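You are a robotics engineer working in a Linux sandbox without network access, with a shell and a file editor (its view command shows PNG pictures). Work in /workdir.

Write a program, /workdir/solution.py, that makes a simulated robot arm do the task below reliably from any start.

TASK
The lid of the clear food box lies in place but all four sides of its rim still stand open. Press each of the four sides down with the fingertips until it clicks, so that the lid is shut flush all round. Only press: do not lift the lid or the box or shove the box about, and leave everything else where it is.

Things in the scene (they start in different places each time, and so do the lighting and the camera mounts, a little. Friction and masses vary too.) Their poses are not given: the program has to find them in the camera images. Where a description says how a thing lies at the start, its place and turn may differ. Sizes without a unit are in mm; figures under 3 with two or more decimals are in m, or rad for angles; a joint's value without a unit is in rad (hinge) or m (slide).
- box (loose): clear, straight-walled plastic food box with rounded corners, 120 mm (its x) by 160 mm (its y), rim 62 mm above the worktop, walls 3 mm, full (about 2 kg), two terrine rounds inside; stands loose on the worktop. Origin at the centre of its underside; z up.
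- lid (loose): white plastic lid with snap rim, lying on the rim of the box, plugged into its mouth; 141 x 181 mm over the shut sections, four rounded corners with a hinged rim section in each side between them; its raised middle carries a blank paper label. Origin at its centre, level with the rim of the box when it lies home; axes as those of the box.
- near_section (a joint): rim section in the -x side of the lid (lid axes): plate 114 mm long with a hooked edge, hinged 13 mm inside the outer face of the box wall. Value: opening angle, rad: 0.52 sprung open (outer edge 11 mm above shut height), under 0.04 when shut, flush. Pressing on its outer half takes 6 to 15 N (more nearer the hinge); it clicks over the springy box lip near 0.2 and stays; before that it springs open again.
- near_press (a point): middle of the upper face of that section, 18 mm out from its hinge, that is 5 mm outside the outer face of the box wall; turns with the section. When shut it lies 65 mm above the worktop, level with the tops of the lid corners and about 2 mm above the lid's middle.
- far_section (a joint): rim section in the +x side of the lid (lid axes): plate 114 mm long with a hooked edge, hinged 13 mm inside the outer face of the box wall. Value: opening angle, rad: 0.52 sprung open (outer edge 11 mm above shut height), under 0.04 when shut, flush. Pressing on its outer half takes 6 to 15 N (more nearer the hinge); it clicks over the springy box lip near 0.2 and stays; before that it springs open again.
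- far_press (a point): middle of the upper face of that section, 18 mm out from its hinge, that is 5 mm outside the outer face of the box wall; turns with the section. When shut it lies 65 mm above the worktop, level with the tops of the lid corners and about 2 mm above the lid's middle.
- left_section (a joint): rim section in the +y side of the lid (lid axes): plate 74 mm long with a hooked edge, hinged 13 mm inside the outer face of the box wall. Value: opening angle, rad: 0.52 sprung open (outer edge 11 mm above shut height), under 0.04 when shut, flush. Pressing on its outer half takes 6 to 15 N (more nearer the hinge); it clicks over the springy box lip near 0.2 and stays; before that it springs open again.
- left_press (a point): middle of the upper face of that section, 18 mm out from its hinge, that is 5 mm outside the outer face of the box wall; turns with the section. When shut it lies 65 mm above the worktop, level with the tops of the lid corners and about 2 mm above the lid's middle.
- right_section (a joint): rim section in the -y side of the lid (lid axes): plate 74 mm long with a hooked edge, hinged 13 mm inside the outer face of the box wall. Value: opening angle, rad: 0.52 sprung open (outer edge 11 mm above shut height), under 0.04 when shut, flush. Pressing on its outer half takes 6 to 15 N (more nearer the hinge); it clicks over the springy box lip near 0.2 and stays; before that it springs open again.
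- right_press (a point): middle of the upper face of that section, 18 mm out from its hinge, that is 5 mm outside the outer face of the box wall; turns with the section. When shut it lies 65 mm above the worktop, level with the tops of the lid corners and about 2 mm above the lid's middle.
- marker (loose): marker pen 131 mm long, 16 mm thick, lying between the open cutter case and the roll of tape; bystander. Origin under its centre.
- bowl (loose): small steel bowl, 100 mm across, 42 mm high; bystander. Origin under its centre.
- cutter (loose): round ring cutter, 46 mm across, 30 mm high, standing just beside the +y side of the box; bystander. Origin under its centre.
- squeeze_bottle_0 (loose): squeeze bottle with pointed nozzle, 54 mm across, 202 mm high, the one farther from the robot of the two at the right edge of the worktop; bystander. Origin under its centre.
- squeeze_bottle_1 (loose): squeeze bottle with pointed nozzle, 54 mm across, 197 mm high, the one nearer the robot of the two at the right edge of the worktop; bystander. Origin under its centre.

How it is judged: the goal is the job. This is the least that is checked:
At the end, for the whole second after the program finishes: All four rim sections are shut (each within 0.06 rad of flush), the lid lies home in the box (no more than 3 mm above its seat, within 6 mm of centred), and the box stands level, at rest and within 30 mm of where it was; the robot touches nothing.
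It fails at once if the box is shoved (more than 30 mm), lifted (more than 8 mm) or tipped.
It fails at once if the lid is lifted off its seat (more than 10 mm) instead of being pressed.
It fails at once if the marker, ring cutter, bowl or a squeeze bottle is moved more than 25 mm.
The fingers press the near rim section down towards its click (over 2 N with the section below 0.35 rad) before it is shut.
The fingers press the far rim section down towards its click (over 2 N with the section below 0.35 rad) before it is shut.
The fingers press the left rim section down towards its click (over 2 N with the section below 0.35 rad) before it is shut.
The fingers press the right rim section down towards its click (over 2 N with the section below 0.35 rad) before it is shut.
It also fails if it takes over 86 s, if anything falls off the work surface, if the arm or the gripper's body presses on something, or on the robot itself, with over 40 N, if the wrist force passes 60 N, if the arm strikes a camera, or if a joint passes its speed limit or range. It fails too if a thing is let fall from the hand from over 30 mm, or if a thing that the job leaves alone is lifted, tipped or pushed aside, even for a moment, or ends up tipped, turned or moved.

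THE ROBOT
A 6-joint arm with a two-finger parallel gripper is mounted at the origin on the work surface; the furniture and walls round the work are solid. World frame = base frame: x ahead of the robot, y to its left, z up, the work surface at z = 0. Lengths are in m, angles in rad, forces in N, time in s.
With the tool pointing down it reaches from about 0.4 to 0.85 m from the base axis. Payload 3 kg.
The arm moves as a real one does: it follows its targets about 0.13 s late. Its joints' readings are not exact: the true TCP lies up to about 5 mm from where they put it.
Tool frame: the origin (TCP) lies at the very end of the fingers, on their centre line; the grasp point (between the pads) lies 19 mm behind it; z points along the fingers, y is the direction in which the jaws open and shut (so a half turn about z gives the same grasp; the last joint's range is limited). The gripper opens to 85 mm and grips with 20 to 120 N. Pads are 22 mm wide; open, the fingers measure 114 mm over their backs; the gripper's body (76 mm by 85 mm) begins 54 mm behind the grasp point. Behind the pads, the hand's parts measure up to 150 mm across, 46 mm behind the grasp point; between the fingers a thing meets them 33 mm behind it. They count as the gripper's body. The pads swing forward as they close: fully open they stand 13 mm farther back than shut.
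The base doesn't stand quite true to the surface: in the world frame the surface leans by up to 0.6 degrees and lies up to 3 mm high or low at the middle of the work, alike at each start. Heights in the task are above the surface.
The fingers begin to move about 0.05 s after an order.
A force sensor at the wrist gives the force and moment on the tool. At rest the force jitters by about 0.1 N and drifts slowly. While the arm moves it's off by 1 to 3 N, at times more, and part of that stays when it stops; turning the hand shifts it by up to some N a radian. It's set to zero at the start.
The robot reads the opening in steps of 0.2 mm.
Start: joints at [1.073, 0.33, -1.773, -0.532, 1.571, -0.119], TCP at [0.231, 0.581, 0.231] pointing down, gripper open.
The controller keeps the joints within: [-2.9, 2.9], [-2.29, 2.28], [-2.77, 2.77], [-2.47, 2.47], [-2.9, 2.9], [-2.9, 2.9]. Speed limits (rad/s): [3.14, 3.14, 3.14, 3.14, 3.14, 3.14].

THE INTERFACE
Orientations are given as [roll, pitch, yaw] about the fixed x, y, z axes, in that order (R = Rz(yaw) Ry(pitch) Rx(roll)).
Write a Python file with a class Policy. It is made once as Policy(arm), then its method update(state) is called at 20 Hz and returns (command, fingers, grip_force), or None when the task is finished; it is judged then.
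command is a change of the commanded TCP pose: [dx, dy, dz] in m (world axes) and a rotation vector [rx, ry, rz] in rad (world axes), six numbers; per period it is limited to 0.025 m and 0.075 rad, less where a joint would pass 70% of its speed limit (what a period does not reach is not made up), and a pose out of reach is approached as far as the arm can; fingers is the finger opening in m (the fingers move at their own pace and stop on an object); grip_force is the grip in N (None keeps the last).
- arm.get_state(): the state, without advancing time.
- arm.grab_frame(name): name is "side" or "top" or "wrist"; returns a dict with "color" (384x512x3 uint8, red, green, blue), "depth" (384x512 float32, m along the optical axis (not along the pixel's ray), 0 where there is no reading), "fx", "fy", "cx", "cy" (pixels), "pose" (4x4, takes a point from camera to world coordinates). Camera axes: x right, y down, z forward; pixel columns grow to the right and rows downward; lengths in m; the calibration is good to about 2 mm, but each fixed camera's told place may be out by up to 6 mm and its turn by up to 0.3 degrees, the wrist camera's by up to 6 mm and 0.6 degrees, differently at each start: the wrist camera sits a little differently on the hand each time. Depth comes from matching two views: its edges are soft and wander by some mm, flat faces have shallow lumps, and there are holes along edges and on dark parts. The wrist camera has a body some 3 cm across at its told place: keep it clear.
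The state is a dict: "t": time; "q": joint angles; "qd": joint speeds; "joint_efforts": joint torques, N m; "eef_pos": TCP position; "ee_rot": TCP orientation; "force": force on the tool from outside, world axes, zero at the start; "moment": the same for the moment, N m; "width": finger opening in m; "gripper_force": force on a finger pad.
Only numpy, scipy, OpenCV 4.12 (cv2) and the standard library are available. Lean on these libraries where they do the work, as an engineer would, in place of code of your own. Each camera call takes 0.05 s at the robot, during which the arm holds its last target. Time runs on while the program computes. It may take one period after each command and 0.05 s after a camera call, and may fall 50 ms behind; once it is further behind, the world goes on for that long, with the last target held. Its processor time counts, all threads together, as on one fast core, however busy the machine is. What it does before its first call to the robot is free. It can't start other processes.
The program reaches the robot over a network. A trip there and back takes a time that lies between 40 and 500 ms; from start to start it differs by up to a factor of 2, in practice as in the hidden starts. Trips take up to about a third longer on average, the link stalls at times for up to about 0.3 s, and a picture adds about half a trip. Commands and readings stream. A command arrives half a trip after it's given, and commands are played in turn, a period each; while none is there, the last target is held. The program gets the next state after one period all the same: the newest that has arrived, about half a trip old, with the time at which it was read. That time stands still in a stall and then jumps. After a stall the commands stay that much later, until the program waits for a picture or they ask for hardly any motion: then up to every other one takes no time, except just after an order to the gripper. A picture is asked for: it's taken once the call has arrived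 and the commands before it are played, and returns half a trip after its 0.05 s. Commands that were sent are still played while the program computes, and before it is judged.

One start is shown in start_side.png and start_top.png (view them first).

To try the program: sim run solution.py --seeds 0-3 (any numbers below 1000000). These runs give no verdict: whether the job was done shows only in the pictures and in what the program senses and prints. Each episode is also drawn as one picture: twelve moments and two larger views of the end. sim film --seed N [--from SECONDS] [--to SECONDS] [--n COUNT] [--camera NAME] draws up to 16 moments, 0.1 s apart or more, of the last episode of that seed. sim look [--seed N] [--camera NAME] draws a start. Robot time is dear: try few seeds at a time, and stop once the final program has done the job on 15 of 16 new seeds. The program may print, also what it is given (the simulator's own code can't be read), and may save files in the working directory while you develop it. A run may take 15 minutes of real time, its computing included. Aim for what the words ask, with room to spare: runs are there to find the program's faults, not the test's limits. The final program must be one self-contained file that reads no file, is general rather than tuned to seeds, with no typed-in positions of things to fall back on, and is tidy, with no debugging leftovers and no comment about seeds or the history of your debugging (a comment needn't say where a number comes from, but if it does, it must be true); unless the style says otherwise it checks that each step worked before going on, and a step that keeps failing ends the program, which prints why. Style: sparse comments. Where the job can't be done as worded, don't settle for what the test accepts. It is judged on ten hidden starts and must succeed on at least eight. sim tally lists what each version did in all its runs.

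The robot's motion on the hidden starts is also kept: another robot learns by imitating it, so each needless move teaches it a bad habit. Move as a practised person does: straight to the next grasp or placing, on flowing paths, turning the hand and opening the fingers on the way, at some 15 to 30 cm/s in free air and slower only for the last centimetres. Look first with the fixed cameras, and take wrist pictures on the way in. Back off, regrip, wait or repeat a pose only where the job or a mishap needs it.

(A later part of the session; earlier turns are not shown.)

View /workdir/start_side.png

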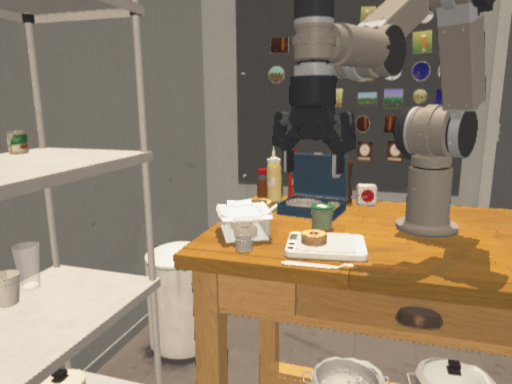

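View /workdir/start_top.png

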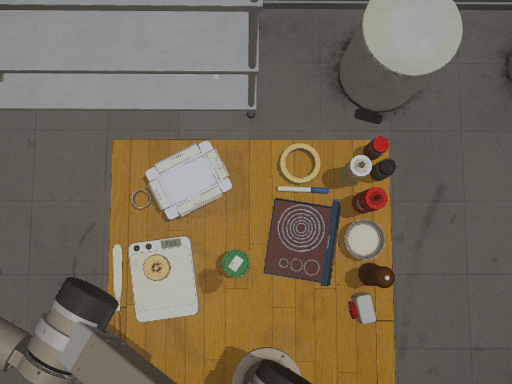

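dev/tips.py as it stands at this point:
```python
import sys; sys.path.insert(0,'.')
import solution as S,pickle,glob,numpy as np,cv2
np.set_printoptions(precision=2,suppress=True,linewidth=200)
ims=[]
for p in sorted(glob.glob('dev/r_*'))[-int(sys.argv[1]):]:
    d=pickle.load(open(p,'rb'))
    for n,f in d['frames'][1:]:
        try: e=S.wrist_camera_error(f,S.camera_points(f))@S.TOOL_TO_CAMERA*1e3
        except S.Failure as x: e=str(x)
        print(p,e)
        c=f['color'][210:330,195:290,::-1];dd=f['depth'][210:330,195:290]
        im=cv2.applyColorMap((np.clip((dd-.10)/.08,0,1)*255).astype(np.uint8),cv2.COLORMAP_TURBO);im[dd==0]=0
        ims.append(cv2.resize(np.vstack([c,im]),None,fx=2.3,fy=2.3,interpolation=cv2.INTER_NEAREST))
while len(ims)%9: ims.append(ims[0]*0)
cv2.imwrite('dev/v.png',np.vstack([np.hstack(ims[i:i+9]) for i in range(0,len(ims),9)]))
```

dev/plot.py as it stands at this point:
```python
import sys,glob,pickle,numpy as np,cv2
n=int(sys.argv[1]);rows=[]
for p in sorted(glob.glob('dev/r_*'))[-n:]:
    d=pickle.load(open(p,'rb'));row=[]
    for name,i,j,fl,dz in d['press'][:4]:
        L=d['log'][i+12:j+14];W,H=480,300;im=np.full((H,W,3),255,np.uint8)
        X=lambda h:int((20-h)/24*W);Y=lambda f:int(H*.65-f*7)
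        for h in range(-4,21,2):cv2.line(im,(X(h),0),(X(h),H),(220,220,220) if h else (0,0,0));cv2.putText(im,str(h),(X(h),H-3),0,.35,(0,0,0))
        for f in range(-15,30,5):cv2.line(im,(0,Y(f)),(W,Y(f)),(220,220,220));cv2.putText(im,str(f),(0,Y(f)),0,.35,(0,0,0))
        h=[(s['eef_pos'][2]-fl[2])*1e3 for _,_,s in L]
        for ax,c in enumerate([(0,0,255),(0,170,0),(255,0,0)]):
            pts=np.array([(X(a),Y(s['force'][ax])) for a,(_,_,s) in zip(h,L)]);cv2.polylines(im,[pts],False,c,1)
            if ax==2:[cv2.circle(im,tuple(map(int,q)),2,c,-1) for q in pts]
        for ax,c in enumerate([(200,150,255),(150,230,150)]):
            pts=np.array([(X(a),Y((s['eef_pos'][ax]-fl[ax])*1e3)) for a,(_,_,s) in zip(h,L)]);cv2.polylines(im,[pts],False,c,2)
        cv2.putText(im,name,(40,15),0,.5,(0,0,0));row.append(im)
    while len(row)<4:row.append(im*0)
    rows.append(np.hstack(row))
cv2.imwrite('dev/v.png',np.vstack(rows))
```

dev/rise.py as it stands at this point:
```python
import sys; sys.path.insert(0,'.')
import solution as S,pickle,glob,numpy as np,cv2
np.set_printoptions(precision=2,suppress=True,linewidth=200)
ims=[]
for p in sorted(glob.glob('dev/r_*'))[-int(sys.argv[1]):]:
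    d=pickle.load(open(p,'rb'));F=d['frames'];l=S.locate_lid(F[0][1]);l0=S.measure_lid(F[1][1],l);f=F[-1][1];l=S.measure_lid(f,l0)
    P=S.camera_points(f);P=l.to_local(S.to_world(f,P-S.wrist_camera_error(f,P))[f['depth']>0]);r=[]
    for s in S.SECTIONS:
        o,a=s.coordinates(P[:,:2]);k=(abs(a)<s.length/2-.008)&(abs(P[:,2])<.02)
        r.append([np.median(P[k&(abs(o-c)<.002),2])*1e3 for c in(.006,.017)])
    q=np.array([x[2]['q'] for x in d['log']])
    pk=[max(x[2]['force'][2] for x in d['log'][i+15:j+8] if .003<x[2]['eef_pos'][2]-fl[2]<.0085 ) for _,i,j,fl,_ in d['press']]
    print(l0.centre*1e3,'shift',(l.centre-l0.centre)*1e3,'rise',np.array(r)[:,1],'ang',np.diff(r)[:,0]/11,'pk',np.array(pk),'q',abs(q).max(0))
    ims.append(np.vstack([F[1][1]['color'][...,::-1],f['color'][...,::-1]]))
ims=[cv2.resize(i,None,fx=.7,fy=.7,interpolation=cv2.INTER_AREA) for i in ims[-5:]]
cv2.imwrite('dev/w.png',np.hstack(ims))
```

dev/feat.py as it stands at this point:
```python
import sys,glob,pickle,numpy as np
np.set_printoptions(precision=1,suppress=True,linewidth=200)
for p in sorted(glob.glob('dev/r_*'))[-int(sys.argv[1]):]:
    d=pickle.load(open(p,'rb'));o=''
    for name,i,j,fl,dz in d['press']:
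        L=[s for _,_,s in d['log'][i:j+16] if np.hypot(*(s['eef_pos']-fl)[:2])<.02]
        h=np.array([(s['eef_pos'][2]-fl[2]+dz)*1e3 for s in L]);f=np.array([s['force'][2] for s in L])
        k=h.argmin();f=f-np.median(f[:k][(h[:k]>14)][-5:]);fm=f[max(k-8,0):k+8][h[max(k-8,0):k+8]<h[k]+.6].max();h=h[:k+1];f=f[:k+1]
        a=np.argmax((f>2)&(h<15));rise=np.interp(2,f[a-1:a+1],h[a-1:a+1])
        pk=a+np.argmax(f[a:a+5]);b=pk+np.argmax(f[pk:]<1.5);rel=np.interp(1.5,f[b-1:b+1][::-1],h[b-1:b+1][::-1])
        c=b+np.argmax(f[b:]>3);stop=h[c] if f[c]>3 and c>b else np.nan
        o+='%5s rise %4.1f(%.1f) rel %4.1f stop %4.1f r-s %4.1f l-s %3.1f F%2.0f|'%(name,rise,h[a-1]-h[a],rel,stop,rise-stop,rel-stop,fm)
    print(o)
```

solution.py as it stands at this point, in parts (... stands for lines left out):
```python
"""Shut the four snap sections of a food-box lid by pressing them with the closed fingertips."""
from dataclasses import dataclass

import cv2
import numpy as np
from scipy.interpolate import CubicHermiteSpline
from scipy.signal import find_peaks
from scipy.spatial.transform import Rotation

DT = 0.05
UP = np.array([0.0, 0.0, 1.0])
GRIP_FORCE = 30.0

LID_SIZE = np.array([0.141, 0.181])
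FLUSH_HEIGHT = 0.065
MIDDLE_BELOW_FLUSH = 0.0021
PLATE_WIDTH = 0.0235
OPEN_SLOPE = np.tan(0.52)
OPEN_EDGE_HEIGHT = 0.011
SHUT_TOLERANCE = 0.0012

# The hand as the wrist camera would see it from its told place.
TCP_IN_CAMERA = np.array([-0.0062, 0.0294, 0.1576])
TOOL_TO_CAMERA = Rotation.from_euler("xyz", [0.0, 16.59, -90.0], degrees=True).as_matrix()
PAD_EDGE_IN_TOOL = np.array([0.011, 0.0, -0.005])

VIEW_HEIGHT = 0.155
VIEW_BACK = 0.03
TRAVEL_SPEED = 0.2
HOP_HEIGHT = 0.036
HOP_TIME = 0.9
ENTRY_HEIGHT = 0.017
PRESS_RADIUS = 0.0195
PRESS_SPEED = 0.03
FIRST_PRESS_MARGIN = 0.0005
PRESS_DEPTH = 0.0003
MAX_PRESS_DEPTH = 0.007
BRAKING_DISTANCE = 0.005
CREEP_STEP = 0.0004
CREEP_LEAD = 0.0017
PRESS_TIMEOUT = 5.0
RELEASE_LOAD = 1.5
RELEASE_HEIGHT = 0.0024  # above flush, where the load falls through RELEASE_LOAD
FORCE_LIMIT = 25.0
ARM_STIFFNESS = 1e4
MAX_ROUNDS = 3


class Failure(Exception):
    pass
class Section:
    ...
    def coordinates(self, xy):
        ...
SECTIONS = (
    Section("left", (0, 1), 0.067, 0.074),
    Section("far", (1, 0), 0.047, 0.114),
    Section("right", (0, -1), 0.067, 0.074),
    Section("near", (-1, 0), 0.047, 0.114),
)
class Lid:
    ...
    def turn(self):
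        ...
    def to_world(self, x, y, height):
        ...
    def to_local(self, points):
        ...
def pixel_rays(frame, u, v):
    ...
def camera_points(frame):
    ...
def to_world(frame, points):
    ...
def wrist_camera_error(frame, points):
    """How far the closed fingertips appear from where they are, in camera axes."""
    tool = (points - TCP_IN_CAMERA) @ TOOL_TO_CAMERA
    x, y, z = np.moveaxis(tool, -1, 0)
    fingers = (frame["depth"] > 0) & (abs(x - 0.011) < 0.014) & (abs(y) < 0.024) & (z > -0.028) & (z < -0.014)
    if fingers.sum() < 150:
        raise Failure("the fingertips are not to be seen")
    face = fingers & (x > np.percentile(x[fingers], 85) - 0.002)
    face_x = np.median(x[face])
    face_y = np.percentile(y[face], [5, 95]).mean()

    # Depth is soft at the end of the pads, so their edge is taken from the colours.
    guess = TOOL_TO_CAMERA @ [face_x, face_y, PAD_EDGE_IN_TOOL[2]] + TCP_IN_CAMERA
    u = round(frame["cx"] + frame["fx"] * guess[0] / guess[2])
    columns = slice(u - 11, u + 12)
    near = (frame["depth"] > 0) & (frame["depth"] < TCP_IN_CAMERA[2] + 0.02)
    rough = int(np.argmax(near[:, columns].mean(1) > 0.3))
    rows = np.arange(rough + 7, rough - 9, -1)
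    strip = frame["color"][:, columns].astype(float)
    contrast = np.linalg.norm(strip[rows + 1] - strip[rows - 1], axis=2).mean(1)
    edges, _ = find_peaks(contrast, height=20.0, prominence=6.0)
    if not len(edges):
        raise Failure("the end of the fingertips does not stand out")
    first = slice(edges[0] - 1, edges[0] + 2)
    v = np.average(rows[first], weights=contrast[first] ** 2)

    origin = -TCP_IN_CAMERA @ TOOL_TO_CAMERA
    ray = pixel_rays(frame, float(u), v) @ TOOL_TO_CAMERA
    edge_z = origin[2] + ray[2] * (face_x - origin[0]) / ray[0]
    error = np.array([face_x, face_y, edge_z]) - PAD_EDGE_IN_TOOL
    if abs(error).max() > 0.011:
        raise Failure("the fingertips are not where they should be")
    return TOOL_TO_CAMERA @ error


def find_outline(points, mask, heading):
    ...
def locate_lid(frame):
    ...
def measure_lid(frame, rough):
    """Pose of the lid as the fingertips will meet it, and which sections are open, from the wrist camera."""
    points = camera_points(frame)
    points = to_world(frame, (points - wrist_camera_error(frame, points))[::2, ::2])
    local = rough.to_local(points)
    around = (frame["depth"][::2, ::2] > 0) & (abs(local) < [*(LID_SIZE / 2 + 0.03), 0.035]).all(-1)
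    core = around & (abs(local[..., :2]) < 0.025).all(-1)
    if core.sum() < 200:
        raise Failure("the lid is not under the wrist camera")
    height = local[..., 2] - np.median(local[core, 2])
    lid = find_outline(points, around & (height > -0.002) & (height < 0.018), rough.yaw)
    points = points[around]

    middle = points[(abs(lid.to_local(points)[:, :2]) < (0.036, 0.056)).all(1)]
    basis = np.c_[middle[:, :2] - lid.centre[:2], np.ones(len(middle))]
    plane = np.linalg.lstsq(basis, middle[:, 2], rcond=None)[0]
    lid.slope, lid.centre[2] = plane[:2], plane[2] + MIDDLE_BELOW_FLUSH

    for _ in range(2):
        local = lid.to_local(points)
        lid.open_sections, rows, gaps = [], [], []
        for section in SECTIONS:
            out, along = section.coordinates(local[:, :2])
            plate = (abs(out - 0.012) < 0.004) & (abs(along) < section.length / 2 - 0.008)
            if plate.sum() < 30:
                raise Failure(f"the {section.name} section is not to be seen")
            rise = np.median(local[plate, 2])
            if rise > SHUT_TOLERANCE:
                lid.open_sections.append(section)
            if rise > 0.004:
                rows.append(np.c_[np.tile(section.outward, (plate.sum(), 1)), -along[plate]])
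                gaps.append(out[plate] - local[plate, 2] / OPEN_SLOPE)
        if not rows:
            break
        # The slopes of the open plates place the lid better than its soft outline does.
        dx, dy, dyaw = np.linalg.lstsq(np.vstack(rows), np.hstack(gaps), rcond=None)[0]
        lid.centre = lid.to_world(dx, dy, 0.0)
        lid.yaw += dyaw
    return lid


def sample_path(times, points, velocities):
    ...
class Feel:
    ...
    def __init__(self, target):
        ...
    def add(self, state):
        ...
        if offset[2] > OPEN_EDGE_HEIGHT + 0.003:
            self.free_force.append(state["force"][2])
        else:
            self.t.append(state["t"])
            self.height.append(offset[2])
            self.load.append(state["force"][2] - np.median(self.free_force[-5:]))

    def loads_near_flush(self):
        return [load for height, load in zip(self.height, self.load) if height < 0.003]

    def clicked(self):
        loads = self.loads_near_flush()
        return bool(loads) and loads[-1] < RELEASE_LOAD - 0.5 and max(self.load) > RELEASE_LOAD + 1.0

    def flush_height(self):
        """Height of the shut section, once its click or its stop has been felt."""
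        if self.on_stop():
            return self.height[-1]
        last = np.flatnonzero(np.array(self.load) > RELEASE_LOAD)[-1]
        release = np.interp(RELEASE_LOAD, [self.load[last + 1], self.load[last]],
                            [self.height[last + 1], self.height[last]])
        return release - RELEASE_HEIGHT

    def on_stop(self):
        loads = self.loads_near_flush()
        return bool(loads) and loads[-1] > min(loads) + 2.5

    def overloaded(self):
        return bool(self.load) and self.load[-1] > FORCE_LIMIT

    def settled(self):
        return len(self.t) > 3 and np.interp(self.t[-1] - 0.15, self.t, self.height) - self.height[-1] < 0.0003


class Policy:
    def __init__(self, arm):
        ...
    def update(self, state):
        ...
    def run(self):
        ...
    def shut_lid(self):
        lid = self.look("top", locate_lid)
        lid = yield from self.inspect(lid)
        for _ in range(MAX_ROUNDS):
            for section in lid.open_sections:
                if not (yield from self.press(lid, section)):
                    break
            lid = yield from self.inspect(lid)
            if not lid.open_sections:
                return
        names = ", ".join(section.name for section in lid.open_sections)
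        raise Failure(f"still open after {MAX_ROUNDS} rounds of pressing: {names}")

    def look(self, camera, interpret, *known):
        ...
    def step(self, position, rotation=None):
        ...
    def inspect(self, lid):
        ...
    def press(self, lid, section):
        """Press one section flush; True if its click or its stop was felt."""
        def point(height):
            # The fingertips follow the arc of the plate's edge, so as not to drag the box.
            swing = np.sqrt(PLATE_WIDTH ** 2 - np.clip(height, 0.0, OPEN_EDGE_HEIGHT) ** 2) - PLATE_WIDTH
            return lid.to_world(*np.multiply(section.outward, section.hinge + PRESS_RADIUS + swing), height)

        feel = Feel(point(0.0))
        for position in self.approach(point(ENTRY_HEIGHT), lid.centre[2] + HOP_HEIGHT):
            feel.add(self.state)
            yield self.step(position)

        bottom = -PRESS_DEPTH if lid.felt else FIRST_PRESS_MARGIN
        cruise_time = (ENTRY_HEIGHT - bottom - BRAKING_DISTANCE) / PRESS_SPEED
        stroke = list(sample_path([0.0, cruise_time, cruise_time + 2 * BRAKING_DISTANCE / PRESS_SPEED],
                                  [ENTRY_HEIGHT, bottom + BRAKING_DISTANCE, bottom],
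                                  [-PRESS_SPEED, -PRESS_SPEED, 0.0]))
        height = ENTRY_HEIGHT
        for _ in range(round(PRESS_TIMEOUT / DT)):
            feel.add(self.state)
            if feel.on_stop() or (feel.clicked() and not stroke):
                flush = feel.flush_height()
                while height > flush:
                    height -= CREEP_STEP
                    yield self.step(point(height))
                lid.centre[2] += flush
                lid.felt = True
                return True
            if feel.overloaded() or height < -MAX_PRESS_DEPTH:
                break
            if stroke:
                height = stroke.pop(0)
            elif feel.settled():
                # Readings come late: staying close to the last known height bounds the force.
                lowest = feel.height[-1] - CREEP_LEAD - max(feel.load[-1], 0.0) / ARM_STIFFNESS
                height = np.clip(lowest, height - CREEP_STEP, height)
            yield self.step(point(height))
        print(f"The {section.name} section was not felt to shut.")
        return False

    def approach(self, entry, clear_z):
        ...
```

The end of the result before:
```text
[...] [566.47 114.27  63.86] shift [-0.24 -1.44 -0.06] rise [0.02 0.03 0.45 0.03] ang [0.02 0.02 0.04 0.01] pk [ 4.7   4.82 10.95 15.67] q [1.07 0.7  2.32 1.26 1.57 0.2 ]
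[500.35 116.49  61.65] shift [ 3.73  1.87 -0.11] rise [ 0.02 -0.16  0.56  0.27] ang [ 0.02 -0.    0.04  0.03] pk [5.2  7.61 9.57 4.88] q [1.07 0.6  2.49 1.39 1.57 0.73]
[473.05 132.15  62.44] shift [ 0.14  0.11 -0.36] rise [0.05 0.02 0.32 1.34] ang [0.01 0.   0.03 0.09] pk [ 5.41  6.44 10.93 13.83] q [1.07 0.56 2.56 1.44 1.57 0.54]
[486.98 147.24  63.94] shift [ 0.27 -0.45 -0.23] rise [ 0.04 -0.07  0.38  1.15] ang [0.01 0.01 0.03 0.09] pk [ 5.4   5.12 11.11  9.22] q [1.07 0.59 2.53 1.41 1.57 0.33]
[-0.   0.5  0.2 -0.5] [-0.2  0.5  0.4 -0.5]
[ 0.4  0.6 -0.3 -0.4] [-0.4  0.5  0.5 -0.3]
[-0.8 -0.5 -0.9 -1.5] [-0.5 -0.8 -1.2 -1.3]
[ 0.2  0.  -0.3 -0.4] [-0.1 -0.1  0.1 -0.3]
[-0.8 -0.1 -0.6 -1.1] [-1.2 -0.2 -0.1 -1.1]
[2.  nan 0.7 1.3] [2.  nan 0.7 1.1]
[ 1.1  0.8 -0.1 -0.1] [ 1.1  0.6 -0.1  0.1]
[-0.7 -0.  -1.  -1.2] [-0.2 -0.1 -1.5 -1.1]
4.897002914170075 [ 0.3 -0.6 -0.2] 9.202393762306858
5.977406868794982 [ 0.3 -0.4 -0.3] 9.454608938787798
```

```bash
cd /workdir; cat > dev/prof.py <<'E'
import sys; sys.path.insert(0,'.')
import solution as S,pickle,glob,numpy as np
np.set_printoptions(precision=0,suppress=True,linewidth=200)
for p in sorted(glob.glob('dev/r_*')):
    d=pickle.load(open(p,'rb'))
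    for n,f in d['frames'][1:]:
        e=S.wrist_camera_error(f,S.camera_points(f));g=S.TOOL_TO_CAMERA@S.PAD_EDGE_IN_TOOL+e+S.TCP_IN_CAMERA
        u=round(f['cx']+f['fx']*g[0]/g[2]);c=slice(u-11,u+12)
        near=(f['depth']>0)&(f['depth']<.1776);r=int(np.argmax(near[:,c].mean(1)>.3));rows=np.arange(r+7,r-9,-1);st=f['color'][:,c].astype(float)
        print(r,np.linalg.norm(st[rows]-st[rows-1],axis=2).mean(1))
E
python3 dev/prof.py
```

```text
240 [ 2.  2.  2.  2.  2.  3.  9. 17. 13.  9. 10.  8.  4.  2.  3.  2.]
240 [ 2.  2.  2.  3.  2.  2.  6. 16. 16.  6.  2.  1.  1.  2.  2.  2.]
247 [ 2.  1.  2.  2.  2.  7. 28. 34. 15.  3.  3.  2.  2.  1.  3.  3.]
248 [ 2.  2.  2.  2.  2.  2.  9. 33. 37. 15.  2.  3.  3.  3.  2.  2.]
247 [ 2.  3.  2.  3.  3.  8. 32. 38. 16.  2.  2.  2.  2.  2.  2.  1.]
248 [ 2.  2.  2.  2.  2.  3.  7. 29. 35. 15.  3.  2.  1.  2.  2.  2.]
232 [ 2.  1.  2.  2.  1.  2.  7. 32. 46. 28.  8.  2.  2.  3.  3.  2.]
231 [ 2.  2.  1.  2.  2.  7. 36. 52. 33. 10.  3.  2.  2.  3.  3.  2.]
244 [ 2.  2.  2.  2.  2.  2.  4. 14. 21. 16.  5.  2.  2.  2.  2.  1.]
243 [ 2.  2.  2.  2.  2.  3. 13. 20. 15.  5.  2.  2.  2.  2.  2.  2.]
240 [ 1.  2.  2.  2.  2.  8. 30. 39. 23.  9.  3.  4.  4.  3.  4.  5.]
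240 [ 2.  3.  2.  2.  2.  6. 22. 30. 17.  5.  3.  3.  4.  4.  3.  4.]
225 [ 2.  2.  2.  2.  3. 13. 26. 25. 10.  2.  2.  2.  9. 31. 40. 45.]
225 [ 2.  2.  2.  3.  4. 13. 27. 38. 39. 46. 54. 21.  8.  6.  4.  2.]
225 [ 3.  2.  2.  2.  4. 18. 34. 30. 13.  6.  6.  5.  5.  3.  3.  4.]
243 [ 3.  2.  2.  3.  3.  5. 40. 87. 81. 32.  4.  1.  2.  1.  2.  2.]
243 [ 3.  2.  2.  2.  3.  4. 21. 51. 49. 19.  3.  2.  2.  2.  2.  2.]
```

```bash
cd /workdir; python3 - <<'E'
s=open('solution.py').read()
a=s.index('    rows = np.arange(rough + 7');b=s.index('    origin = -TCP')
s=s[:a]+'''    rows = np.arange(rough - 3, rough + 4)
    strip = frame["color"][:, columns].astype(float)
    contrast = np.linalg.norm(strip[rows] - strip[rows - 1], axis=2).mean(1)
    v = np.clip(np.average(rows, weights=(contrast + 1.0) ** 3), rough - 1.2, rough + 1.2) - 0.5

'''+s[b:]
s=s.replace('from scipy.signal import find_peaks\n','')
s=s.replace("Depth is soft at the end of the pads, so their edge is taken from the colours.","Depth is soft at the end of the pads, so their edge is refined from the colours.")
s=s.replace('VIEW_HEIGHT = 0.155\nVIEW_BACK = 0.03','VIEW_HEIGHT = 0.17\nVIEW_BACK = 0.034')
s=s.replace('SHUT_TOLERANCE = 0.0012','SHUT_TOLERANCE = 0.0008')
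a=s.index('            plate = (abs(out');b=s.index('        if not rows')
s=s[:a]+'''            inside = abs(along) < section.length / 2 - 0.008
            outer = inside & (abs(out - 0.016) < 0.003)
            if outer.sum() < 20:
                raise Failure(f"the {section.name} section is not to be seen")
            rise = np.median(local[outer, 2])
            if rise > SHUT_TOLERANCE:
                lid.open_sections.append(section)
            if rise > 0.005:
                ramp = inside & (abs(out - 0.012) < 0.004)
                rows.append(np.c_[np.tile(section.outward, (ramp.sum(), 1)), -along[ramp]])
                gaps.append(out[ramp] - local[ramp, 2] / OPEN_SLOPE)
'''+s[b:]
a=s.index('    def clicked');b=s.index('    def overloaded')
s=s[:a]+'''    def expected_stop(self):
        """Height of the stop as the click tells it, or None before the click."""
        loaded = np.flatnonzero(np.array(self.load) > RELEASE_LOAD)
        if not len(loaded) or max(self.load) < RELEASE_LOAD + 1.0:
            return None
        peak = int(np.argmax(np.array(self.load) > RELEASE_LOAD + 1.0))
        for after in range(peak + 1, len(self.load)):
            if self.load[after] < RELEASE_LOAD and self.height[after] < 0.005:
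                pair = [after, after - 1]
                return np.interp(RELEASE_LOAD, np.take(self.load, pair), np.take(self.height, pair)) - RELEASE_HEIGHT
        return None

    def on_stop(self):
        loads = [load for height, load in zip(self.height, self.load) if height < 0.004]
        return bool(loads) and loads[-1] > min(loads) + STOP_LOAD

'''+s[b:]
a=s.index('    def loads_near_flush');b=s.index('    def expected_stop')
s=s[:a]+s[b:]
a=s.index('        loaded = np.flat');b=s.index('    def on_stop')
s=s[:a]+'''        for i in range(1, len(self.load)):
            if self.height[i] < 0.005 and self.load[i] < RELEASE_LOAD <= self.load[i - 1]:
                share = (RELEASE_LOAD - self.load[i]) / (self.load[i - 1] - self.load[i])
                return self.height[i] + share * (self.height[i - 1] - self.height[i]) - RELEASE_HEIGHT
        return None

'''+s[b:]
a=s.index('            if feel.on_stop() or');b=s.index('            yield self.step(point(height))\n        print')
s=s[:a]+'''            if feel.on_stop():
                lid.centre[2] += feel.height[-1]
                lid.felt = True
                return True
            if feel.overloaded() or height < -MAX_PRESS_DEPTH:
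                break
            if stroke:
                height = stroke.pop(0)
            else:
                height = np.clip(feel.safe_height(), height - CREEP_STEP, height)
'''+s[b:]
a=s.index('    def settled');b=s.index('class Policy')
s=s[:a]+'''    def safe_height(self):
        """How low to go in search of the stop. Readings come late, so this is what bounds the force."""
        stop = self.expected_stop()
        lowest = np.inf if stop is None else stop - PRESS_DEPTH
        settled = len(self.t) > 3 and np.interp(self.t[-1] - 0.2, self.t, self.height) < self.height[-1] + 0.0003
        if settled:
            lowest = min(lowest, self.height[-1] - CREEP_LEAD - max(self.load[-1], 0.0) / ARM_STIFFNESS)
        return lowest


'''+s[b:]
s=s.replace('FIRST_PRESS_MARGIN = 0.0005\nPRESS_DEPTH = 0.0003','FIRST_PRESS_MARGIN = 0.0002\nPRESS_DEPTH = 0.0009').replace('CREEP_LEAD = 0.0017','CREEP_LEAD = 0.0014')
s=s.replace('FORCE_LIMIT =','STOP_LOAD = 3.0\nFORCE_LIMIT =')
s=s.replace('''"""Press one section flush; True if its click or its stop was felt."""''','''"""Press one section home; True if its stop was felt. The click alone can leave it a little ajar."""''')
open('solution.py','w').write(s)
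E
python3 dev/tips.py 8 | cut -c24- | paste - - ; python3 - <<'E'
import sys; sys.path.insert(0,'/workdir')
import solution as S,pickle,glob
for p in sorted(glob.glob('/workdir/dev/r_*')):
    F=pickle.load(open(p,'rb'))['frames'];l=S.measure_lid(F[1][1],S.locate_lid(F[0][1]));print([s.name for s in S.measure_lid(F[-1][1],l).open_sections])
E
cat solution.py dev/wrap.py > dev/dbg.py; sim run dev/dbg.py --seeds 5,7,8,9,10; python3 dev/plot.py 5; python3 dev/rise.py 5; python3 dev/feat.py 5
```

View /workdir/dev/w.png

```text
 [ 0.44  0.47 -0.88]	 [ 0.39  0.45 -0.94]
 [-3.04  2.   -0.74]	 [-2.98  1.82 -0.9 ]
 [-4.06  1.08  1.4 ]	 [-3.89  1.15  1.04]
 [1.23 0.28 5.49]	 [1.29 0.3  5.39]
 [ 0.08  1.94 -3.4 ]	 [ 0.09  2.23 -3.4 ]
 [ 0.01 -1.62 -0.66]	 [-0.04 -1.67 -0.56]
 [4.11 1.49 4.3 ]	 [4.15 1.47 6.14]
 [4.15 1.47 4.17]	 [-0.65 -1.92 -1.52]
 [-0.71 -2.01 -1.34]	
[]
[]
[]
[]
[]
[]
['near']
['near']
seed 5: ran (14.82 s)
  peaks (forces smoothed over 0.04 s; joint_speed as a share of its limit): {'wrist_N': 14.95, 'joint_speed': 0.46}
  printed:
    top t0.0 [480.4 133.   54.2] yaw -15.2 [0. 0.] ['left', 'far', 'right', 'near'] 
    wrist t2.8 [472.6 132.1  61.8] yaw -15.4 [ 1.2 -0.7] ['left', 'far', 'right', 'near'] [4.3 1.5 3.9]
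      left True ticks 42 cmd 0.1
      far True ticks 42 cmd -1.1
      right True ticks 53 cmd -2.1
      near True ticks 40 cmd -1.0
    wrist t12.9 [474.6 132.4  62. ] yaw -15.0 [5.2 0. ] [] [4.2 1.5 4.2]
    All four sections are shut.
seed 7: ran (16.26 s)
  peaks (forces smoothed over 0.04 s; joint_speed as a share of its limit): {'wrist_N': 22.07, 'joint_speed': 0.4}
  printed:
    top t0.0 [509.5 114.8  65.2] yaw -29.7 [0. 0.] ['left', 'far', 'right', 'near'] 
    wrist t2.9 [499.9 116.2  61.5] yaw -30.8 [-3.4  0.4] ['left', 'far', 'right', 'near'] [ 0.1 -1.6 -0.8]
      left True ticks 43 cmd 0.2
      far True ticks 42 cmd -0.9
      right True ticks 55 cmd -1.9
      near True ticks 53 cmd -0.9
    wrist t14.2 [503.8 118.2  61. ] yaw -31.9 [-2.7  3.3] [] [ 0.2 -1.7 -1. ]
    All four sections are shut.
seed 8: ran (17.83 s)
  peaks (forces smoothed over 0.04 s; joint_speed as a share of its limit): {'wrist_N': 15.29, 'joint_speed': 0.42}
  printed:
    top t0.0 [494.6 147.   56. ] yaw -1.5 [0. 0.] ['left', 'far', 'right', 'near'] 
    wrist t2.7 [486.8 147.   63.9] yaw -2.7 [ 0.8 -5.7] ['left', 'far', 'right', 'near'] [-0.6 -1.9 -1.5]
      left True ticks 70 cmd -1.7
      far True ticks 56 cmd -1.8
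      right True ticks 63 cmd -2.8
      near True ticks 41 cmd -0.9
    wrist t15.8 [487.5 146.5  63.5] yaw -2.0 [ 1.  -4.4] [] [-0.6 -1.9 -1.6]
    All four sections are shut.
seed 9: ran (15.94 s)
  peaks (forces smoothed over 0.04 s; joint_speed as a share of its limit): {'wrist_N': 21.15, 'joint_speed': 0.34}
  printed:
    top t0.0 [545.3 188.4  68.1] yaw -8.1 [0. 0.] ['left', 'far', 'right', 'near'] 
    wrist t2.7 [534.1 184.4  63.9] yaw -7.9 [12.4 -2.3] ['left', 'far', 'right', 'near'] [ 0.1  2.5 -0.2]
      left True ticks 55 cmd -1.3
      far True ticks 59 cmd -2.3
      right True ticks 44 cmd -0.9
      near True ticks 41 cmd -0.9
    wrist t14.0 [532.8 183.9  63.4] yaw -8.0 [10.8 -3.4] [] [ 0.1  2.7 -0.6]
    All four sections are shut.
seed 10: ran (16.96 s)
  peaks (forces smoothed over 0.04 s; joint_speed as a share of its limit): {'wrist_N': 19.97, 'joint_speed': 0.44}
  printed:
    top t0.0 [483.4 133.   61.2] yaw -17.5 [0. 0.] ['left', 'far', 'right', 'near'] 
    wrist t2.7 [476.4 132.6  62.7] yaw -19.3 [3.5 4.3] ['left', 'far', 'right', 'near'] [-3.3 -3.5  3.6]
      left True ticks 70 cmd -1.6
      far True ticks 42 cmd -0.9
      right True ticks 55 cmd -1.9
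      near True ticks 49 cmd -1.4
    wrist t14.9 [476.5 132.4  62.7] yaw -19.2 [6.  4.6] [] [-3.2 -3.6  3.6]
    All four sections are shut.
seed 5 drawn, picture: /workdir/pics/film_19_5.png
seed 7 drawn, picture: /workdir/pics/film_19_7.png
seed 8 drawn, picture: /workdir/pics/film_19_8.png
seed 9 drawn, picture: /workdir/pics/film_19_9.png
seed 10 drawn, picture: /workdir/pics/film_19_10.png
5 run
[472.56 132.11  61.8 ] shift [1.99 0.24 0.17] rise [-0.02 -0.13  0.26  0.16] ang [ 0.02 -0.    0.03  0.04] pk [ 4.17  5.91 11.03 11.32] q [1.07 0.56 2.57 1.45 1.57 0.54]
[499.89 116.21  61.53] shift [ 3.9   1.97 -0.51] rise [-0.   -0.09  0.38  0.25] ang [0.02 0.01 0.03 0.04] pk [ 3.96  9.03 11.12 11.07] q [1.07 0.6  2.49 1.39 1.57 0.73]
[534.15 184.44  63.92] shift [-1.38 -0.55 -0.49] rise [ 0.04 -0.09  0.13  0.13] ang [-0.    0.02  0.04  0.02] pk [ 3.56  5.12 11.41 12.14] q [1.07 0.67 2.33 1.28 1.57 0.48]
[486.82 147.04  63.91] shift [ 0.73 -0.52 -0.45] rise [-0.05  0.05  0.3   0.14] ang [-0.    0.02  0.03  0.02] pk [ 5.05  4.74 10.51 11.73] q [1.07 0.6  2.53 1.42 1.57 0.33]
[476.37 132.59  62.7 ] shift [ 0.1  -0.14  0.02] rise [ 0.13 -0.15  0.27  0.36] ang [ 0.02 -0.01  0.04  0.03] pk [ 5.36  5.31 10.52 12.74] q [1.07 0.57 2.55 1.43 1.57 0.57]
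 left rise 11.1(1.2) rel  3.4 stop  1.2 r-s 10.0 l-s 2.2 F12|  far rise 11.4(1.4) rel  3.7 stop  1.2 r-s 10.3 l-s 2.5 F 7|right rise 11.0(1.0) rel  3.2 stop  0.3 r-s 10.7 l-s 2.9 F12| near rise 11.5(1.5) rel  2.6 stop  0.5 r-s 11.0 l-s 2.1 F14|
 left rise 12.2(1.2) rel  4.5 stop  1.8 r-s 10.4 l-s 2.6 F20|  far rise 12.4(1.6) rel  4.6 stop  1.7 r-s 10.6 l-s 2.9 F21|right rise 11.8(1.5) rel  3.2 stop  0.6 r-s 11.2 l-s 2.6 F 6| near rise 12.6(2.3) rel  3.4 stop  0.7 r-s 11.8 l-s 2.7 F 7|
 left rise  9.1(1.4) rel  2.0 stop -0.3 r-s  9.4 l-s 2.3 F 6|  far rise  8.3(1.5) rel  1.4 stop -1.1 r-s  9.3 l-s 2.5 F13|right rise 10.0(1.5) rel  1.6 stop -1.1 r-s 11.1 l-s 2.7 F 6| near rise 10.4(1.2) rel  2.0 stop -0.5 r-s 10.9 l-s 2.5 F19|
 left rise  9.5(1.0) rel  2.5 stop -0.4 r-s  9.9 l-s 2.9 F 7|  far rise  8.6(1.2) rel  2.1 stop -0.7 r-s  9.3 l-s 2.8 F12|right rise  8.6(0.5) rel  1.0 stop -1.9 r-s 10.5 l-s 2.9 F12| near rise  9.2(2.5) rel  1.2 stop -1.6 r-s 10.8 l-s 2.8 F14|
 left rise 12.7(7.9) rel  2.6 stop -0.1 r-s 12.8 l-s 2.7 F12|  far rise 10.7(1.6) rel  2.6 stop  0.1 r-s 10.6 l-s 2.4 F14|right rise 11.0(1.2) rel  2.5 stop -0.0 r-s 11.0 l-s 2.5 F19| near rise 10.3(0.7) rel  2.2 stop -0.3 r-s 10.6 l-s 2.6 F 8|
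```

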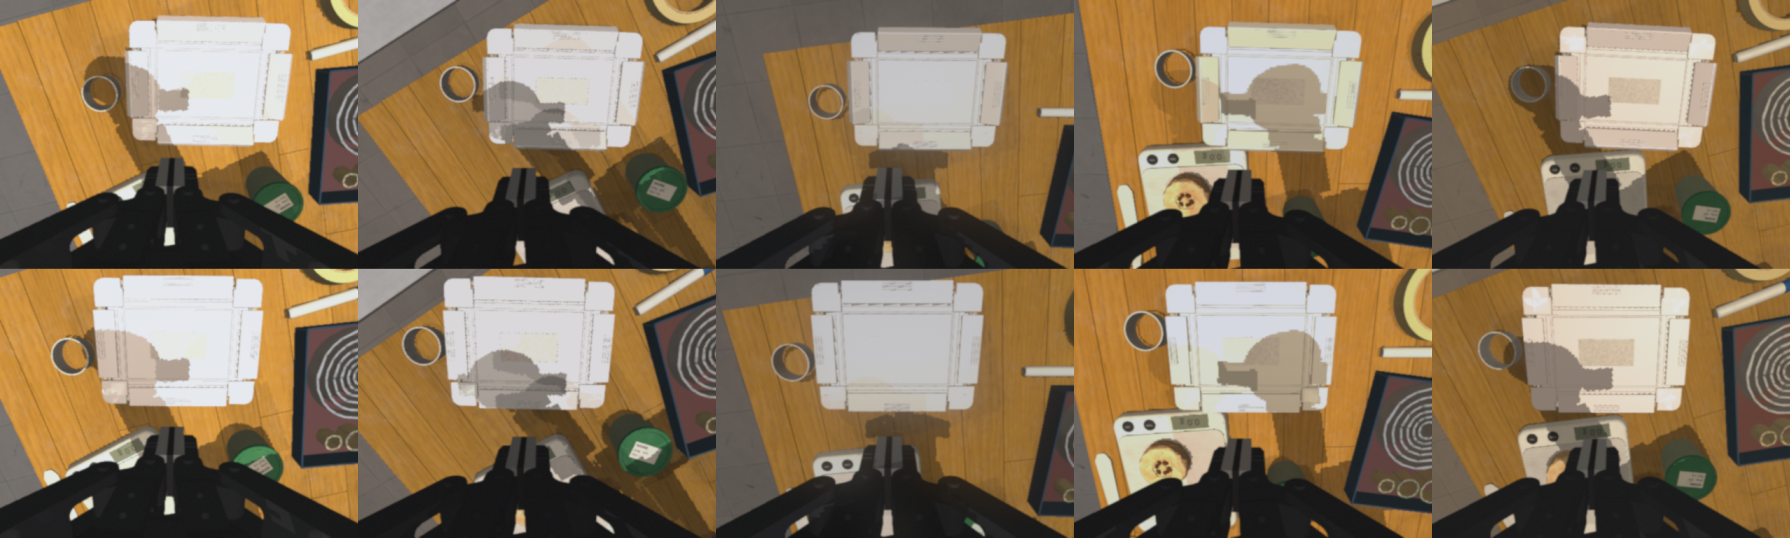

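```bash
cd /workdir; python3 - <<'E'
s=open('solution.py').read()
s=s.replace('VIEW_BACK = 0.034','VIEW_BACK = 0.03').replace('RELEASE_HEIGHT = 0.0024','RELEASE_HEIGHT = 0.0026').replace('\nPRESS_DEPTH = 0.0009','\nPRESS_DEPTH = 0.0011')
s=s.replace("section.hinge + PRESS_RADIUS + swing), height)","reach), height)").replace("            return lid.to_world(*np.multiply","            reach = section.hinge + PRESS_RADIUS + ARC_SHARE * swing\n            return lid.to_world(*np.multiply")
s=s.replace('PRESS_SPEED =','ARC_SHARE = 0.5\nPRESS_SPEED =').replace('PRESS_RADIUS = 0.0195','PRESS_RADIUS = 0.019')
s=s.replace("The fingertips follow the arc of the plate's edge, so as not to drag the box.","Going some way with the arc of the plate's edge keeps the fingertips from dragging the box.")
open('solution.py','w').write(s)
E
cat solution.py dev/wrap.py > dev/dbg.py; sim run dev/dbg.py --seeds 2,7,9 | grep -v 'top t\|drawn'; python3 dev/plot.py 3; python3 dev/rise.py 3; python3 dev/feat.py 3; sim tally | tail -3
```

View /workdir/dev/v.png

```text
seed 2: ran (15.8 s)
  peaks (forces smoothed over 0.04 s; joint_speed as a share of its limit): {'wrist_N': 17.25, 'joint_speed': 0.33}
  printed:
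    wrist t2.8 [567.2 183.5  64.7] yaw -4.6 [ 2.6 -3.6] ['left', 'far', 'right', 'near'] [-4.1  1.1  1.4]
      left True ticks 58 cmd -1.9
      far True ticks 49 cmd -1.8
      right True ticks 50 cmd -2.1
      near True ticks 40 cmd -1.1
    wrist t13.9 [567.8 182.9  64.3] yaw -5.8 [ 2.9 -3.2] [] [-4.   1.   1.3]
    All four sections are shut.
seed 7: ran (16.14 s)
  peaks (forces smoothed over 0.04 s; joint_speed as a share of its limit): {'wrist_N': 14.05, 'joint_speed': 0.4}
  printed:
    wrist t3.0 [500.2 116.6  61.7] yaw -30.5 [-3.   1.5] ['left', 'far', 'right', 'near'] [ 0.  -1.6 -0.6]
      left True ticks 44 cmd 0.2
      far True ticks 42 cmd -1.1
      right True ticks 53 cmd -2.3
      near True ticks 51 cmd -1.2
    wrist t14.1 [504.2 118.4  61.5] yaw -31.7 [-1.4  1.6] [] [ 0.  -1.8 -0.6]
    All four sections are shut.
seed 9: ran (15.82 s)
  peaks (forces smoothed over 0.04 s; joint_speed as a share of its limit): {'wrist_N': 22.55, 'joint_speed': 0.36}
  printed:
    wrist t2.7 [533.9 184.2  63.7] yaw -7.5 [11.5 -1.9] ['left', 'far', 'right', 'near'] [ 0.2  2.5 -0.4]
      left True ticks 54 cmd -1.5
      far True ticks 57 cmd -2.3
      right True ticks 43 cmd -1.3
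      near True ticks 41 cmd -1.1
    wrist t13.9 [534.7 184.3  63.7] yaw -7.3 [11.5 -3.1] [] [ 0.2  2.6 -0.4]
    All four sections are shut.
3 run
[567.15 183.48  64.69] shift [ 0.61 -0.59 -0.42] rise [-0.11  0.03  0.38 -0.03] ang [0.01 0.02 0.02 0.02] pk [ 5.85  6.58 12.59 12.54] q [1.07 0.72 2.24 1.22 1.57 0.33]
[500.2  116.56  61.68] shift [ 4.02  1.89 -0.2 ] rise [ 0.05 -0.06  0.46  0.2 ] ang [0.02 0.01 0.05 0.02] pk [ 4.64  8.19 11.28 11.25] q [1.07 0.6  2.49 1.39 1.57 0.73]
[533.93 184.23  63.74] shift [ 0.82  0.12 -0.06] rise [ 0.09 -0.16  0.16  0.02] ang [0.   0.01 0.02 0.01] pk [ 5.53  6.46 12.14 12.13] q [1.07 0.67 2.33 1.28 1.57 0.48]
 left rise  9.0(1.0) rel  1.8 stop -0.6 r-s  9.6 l-s 2.4 F 6|  far rise  9.1(1.2) rel  1.3 stop -0.8 r-s  9.9 l-s 2.1 F 7|right rise 10.3(3.0) rel  0.7 stop -1.9 r-s 12.1 l-s 2.6 F 9| near rise  9.1(0.8) rel  0.8 stop -1.6 r-s 10.7 l-s 2.4 F15|
 left rise 12.1(1.2) rel  4.2 stop  1.7 r-s 10.4 l-s 2.6 F13|  far rise 12.0(1.3) rel  4.4 stop  1.6 r-s 10.4 l-s 2.8 F10|right rise 11.5(1.3) rel  3.2 stop  0.5 r-s 11.1 l-s 2.7 F 9| near rise 12.5(2.6) rel  2.7 stop  0.6 r-s 12.0 l-s 2.1 F 7|
 left rise  9.8(1.3) rel  2.2 stop -0.1 r-s  9.9 l-s 2.3 F 8|  far rise  8.7(1.4) rel  1.7 stop -0.7 r-s  9.4 l-s 2.4 F 9|right rise 10.3(1.5) rel  1.7 stop -0.9 r-s 11.2 l-s 2.5 F10| near rise 11.4(2.3) rel  1.7 stop -0.3 r-s 11.7 l-s 2.0 F21|
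version 6, dev/dbg.py: 5 runs, on seeds 5,7-10; peak wrist force 22 N, highest fall 0 mm, largest shift of a thing to be left alone 4 mm
version 7, dev/dbg.py: 3 runs, on seeds 2,7,9; peak wrist force 23 N, highest fall 0 mm, largest shift of a thing to be left alone 5 mm
The program as it stands hasn't run.
```

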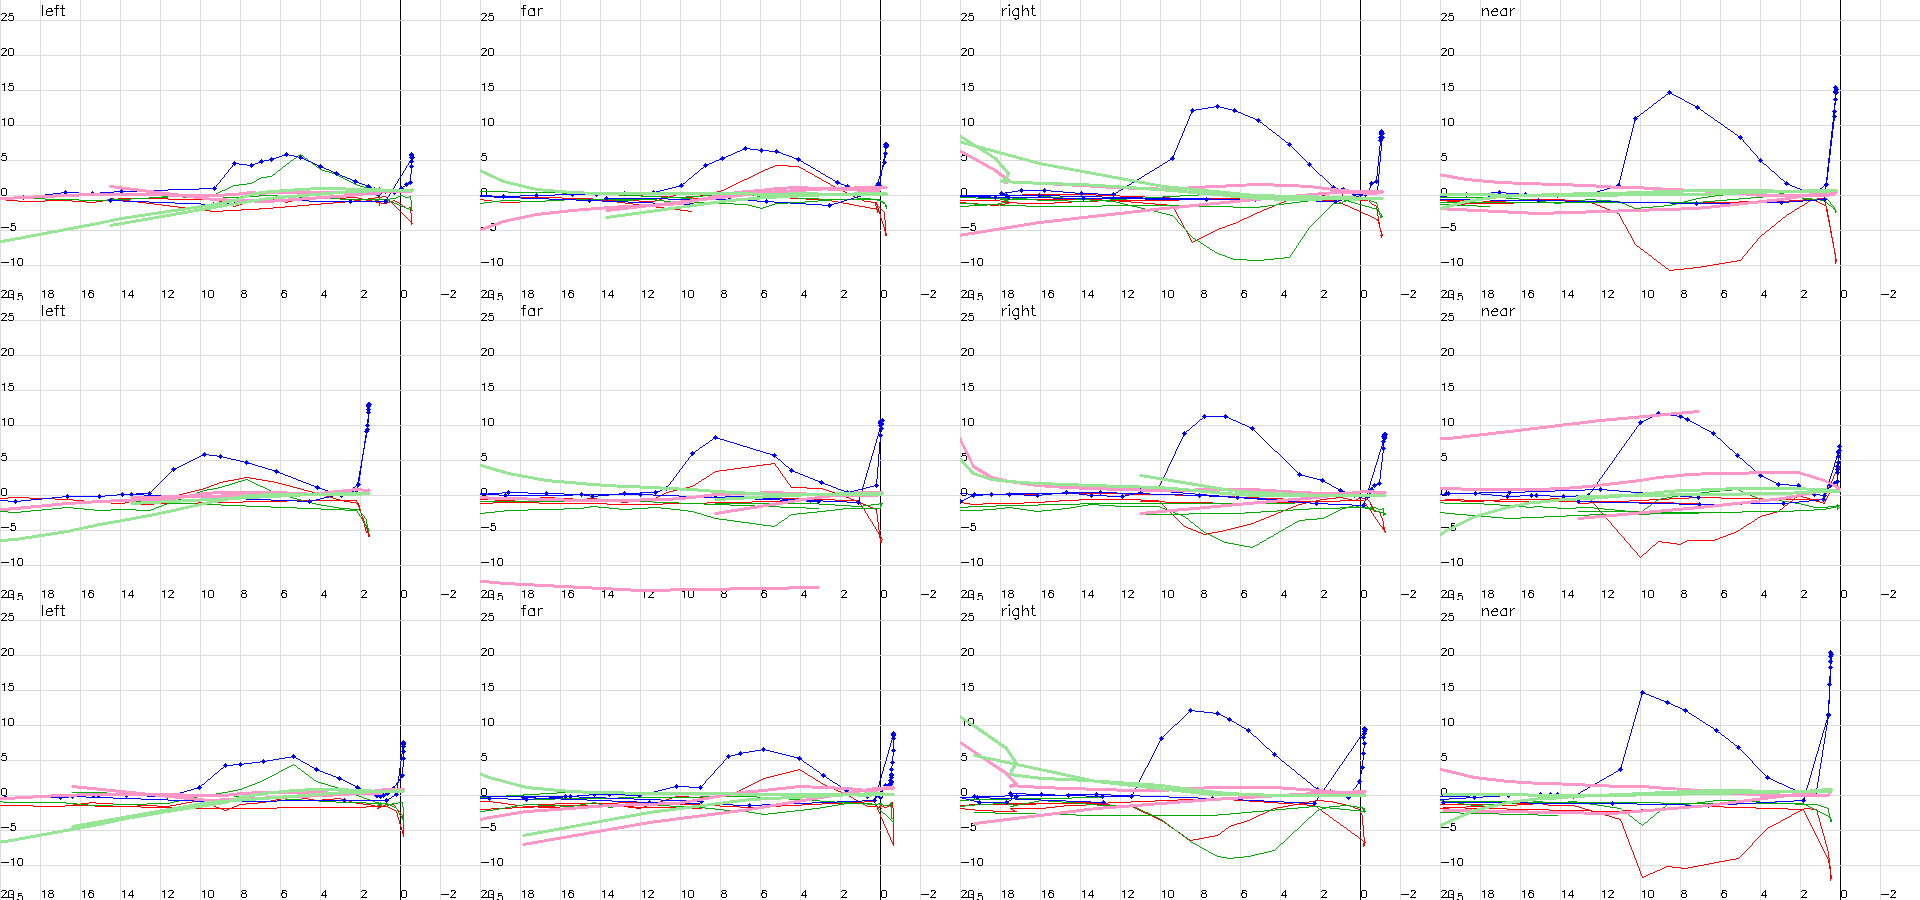

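```bash
cd /workdir; python3 - <<'E'
s=open('solution.py').read()
a=s.index('        def point(height):');b=s.index('        feel = Feel(')
s=s[:a]+'''        # The fingertips slide out with the plate's edge so as not to drag the box.
        # Once the opposite section is shut, the press is harder and needs more of that.
        opposed = any(np.dot(other.outward, section.outward) < 0 for other in lid.open_sections)
        slide = SLIDE_FREE if opposed else SLIDE_LATCHED

        def point(height):
            closed = 1.0 - np.clip(height / OPEN_EDGE_HEIGHT, 0.0, 1.0) ** 2
            reach = section.hinge + PRESS_RADIUS + slide * closed
            return lid.to_world(*np.multiply(section.outward, reach), height)

'''+s[b:]
s=s.replace('opposed = any','opposite_open = any').replace('SLIDE_FREE if opposed else SLIDE_LATCHED','SHORT_SLIDE if opposite_open else LONG_SLIDE')
s=s.replace('ARC_SHARE = 0.5\n','SHORT_SLIDE = 0.0015\nLONG_SLIDE = 0.0055\n').replace('PRESS_RADIUS = 0.019','PRESS_RADIUS = 0.0175').replace('PLATE_WIDTH = 0.0235\n','')
s=s.replace('''            for section in lid.open_sections:
                if not (yield from self.press(lid, section)):
                    break
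''','''            while lid.open_sections and (yield from self.press(lid, lid.open_sections[0])):
                lid.open_sections = lid.open_sections[1:]
''')
open('solution.py','w').write(s)
E
cat solution.py dev/wrap.py > dev/dbg.py; sim run dev/dbg.py --seeds 7,3 | grep -v 'top t\|drawn'; python3 dev/plot.py 2; python3 dev/rise.py 2; sim tally | tail -2
cat > dev/cmp.py <<'E'
import sys; sys.path.insert(0,'.')
import solution as S,pickle,glob,numpy as np,cv2
out=[]
for p in sorted(glob.glob('dev/r_*'))[-3:]:
    F=pickle.load(open(p,'rb'))['frames'];c=S.locate_lid(F[0][1]).centre;ims=[]
    for f in(F[1][1],F[-1][1]):
        i,j=np.indices((400,640));P=np.stack([c[0]+.1-i*.0005,c[1]+.18-j*.0005,np.full(i.shape,.028)],-1);C=(P-f['pose'][:3,3])@f['pose'][:3,:3]
        ims.append(cv2.remap(f['color'][...,2].copy(),(C[...,0]/C[...,2]*f['fx']+f['cx']).astype('f4'),(C[...,1]/C[...,2]*f['fy']+f['cy']).astype('f4'),cv2.INTER_CUBIC))
    out.append(np.dstack([ims[0],ims[0],ims[1]]))
cv2.imwrite('dev/v.png',np.vstack([cv2.imread('dev/v.png'),np.hstack(out)]))
E
python3 dev/cmp.py
```

View /workdir/dev/v.png

```text
seed 7: ran (16.04 s)
  peaks (forces smoothed over 0.04 s; joint_speed as a share of its limit): {'wrist_N': 14.8, 'joint_speed': 0.41}
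  printed:
    wrist t3.0 [500.2 116.6  61.7] yaw -30.5 [-3.   1.5] ['left', 'far', 'right', 'near'] [ 0.  -1.6 -0.6]
      left True ticks 44 cmd 0.2
      far True ticks 41 cmd -1.1
      right True ticks 53 cmd -2.4
      near True ticks 50 cmd -1.1
    wrist t13.9 [498.  117.1  61.2] yaw -30.7 [-2.   1.5] [] [ 0.1 -1.8 -0.8]
    All four sections are shut.
seed 3: ran (14.24 s)
  peaks (forces smoothed over 0.04 s; joint_speed as a share of its limit): {'wrist_N': 25.45, 'joint_speed': 0.4}
  printed:
    wrist t2.5 [503.6 195.1  62.9] yaw 21.0 [-1.   1.8] ['left', 'far', 'right', 'near'] [ 0.4  0.5 -1.1]
      left True ticks 51 cmd -1.2
      far True ticks 38 cmd -1.1
      right True ticks 42 cmd -1.4
      near True ticks 44 cmd -2.4
    wrist t12.5 [505.2 194.8  63.1] yaw 20.3 [-0.3  3.7] [] [ 0.4  0.3 -1.1]
    All four sections are shut.
2 run
[503.61 195.06  62.94] shift [ 1.57 -0.27  0.18] rise [ 0.14 -0.02  0.2  -0.05] ang [0.03 0.01 0.02 0.01] pk [7.66 5.04 6.26 9.47] q [1.07 0.64 2.45 1.37 1.57 0.22]
[500.2  116.56  61.68] shift [-2.17  0.56 -0.45] rise [ 0.14 -0.07  0.49  0.26] ang [0.01 0.   0.04 0.03] pk [4.48 8.34 7.57 7.82] q [1.07 0.6  2.5  1.4  1.57 0.73]
version 8, dev/dbg.py: 2 runs, on seeds 3,7; peak wrist force 25 N, highest fall 0 mm, largest shift of a thing to be left alone 1 mm
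The program as it stands hasn't run.
```

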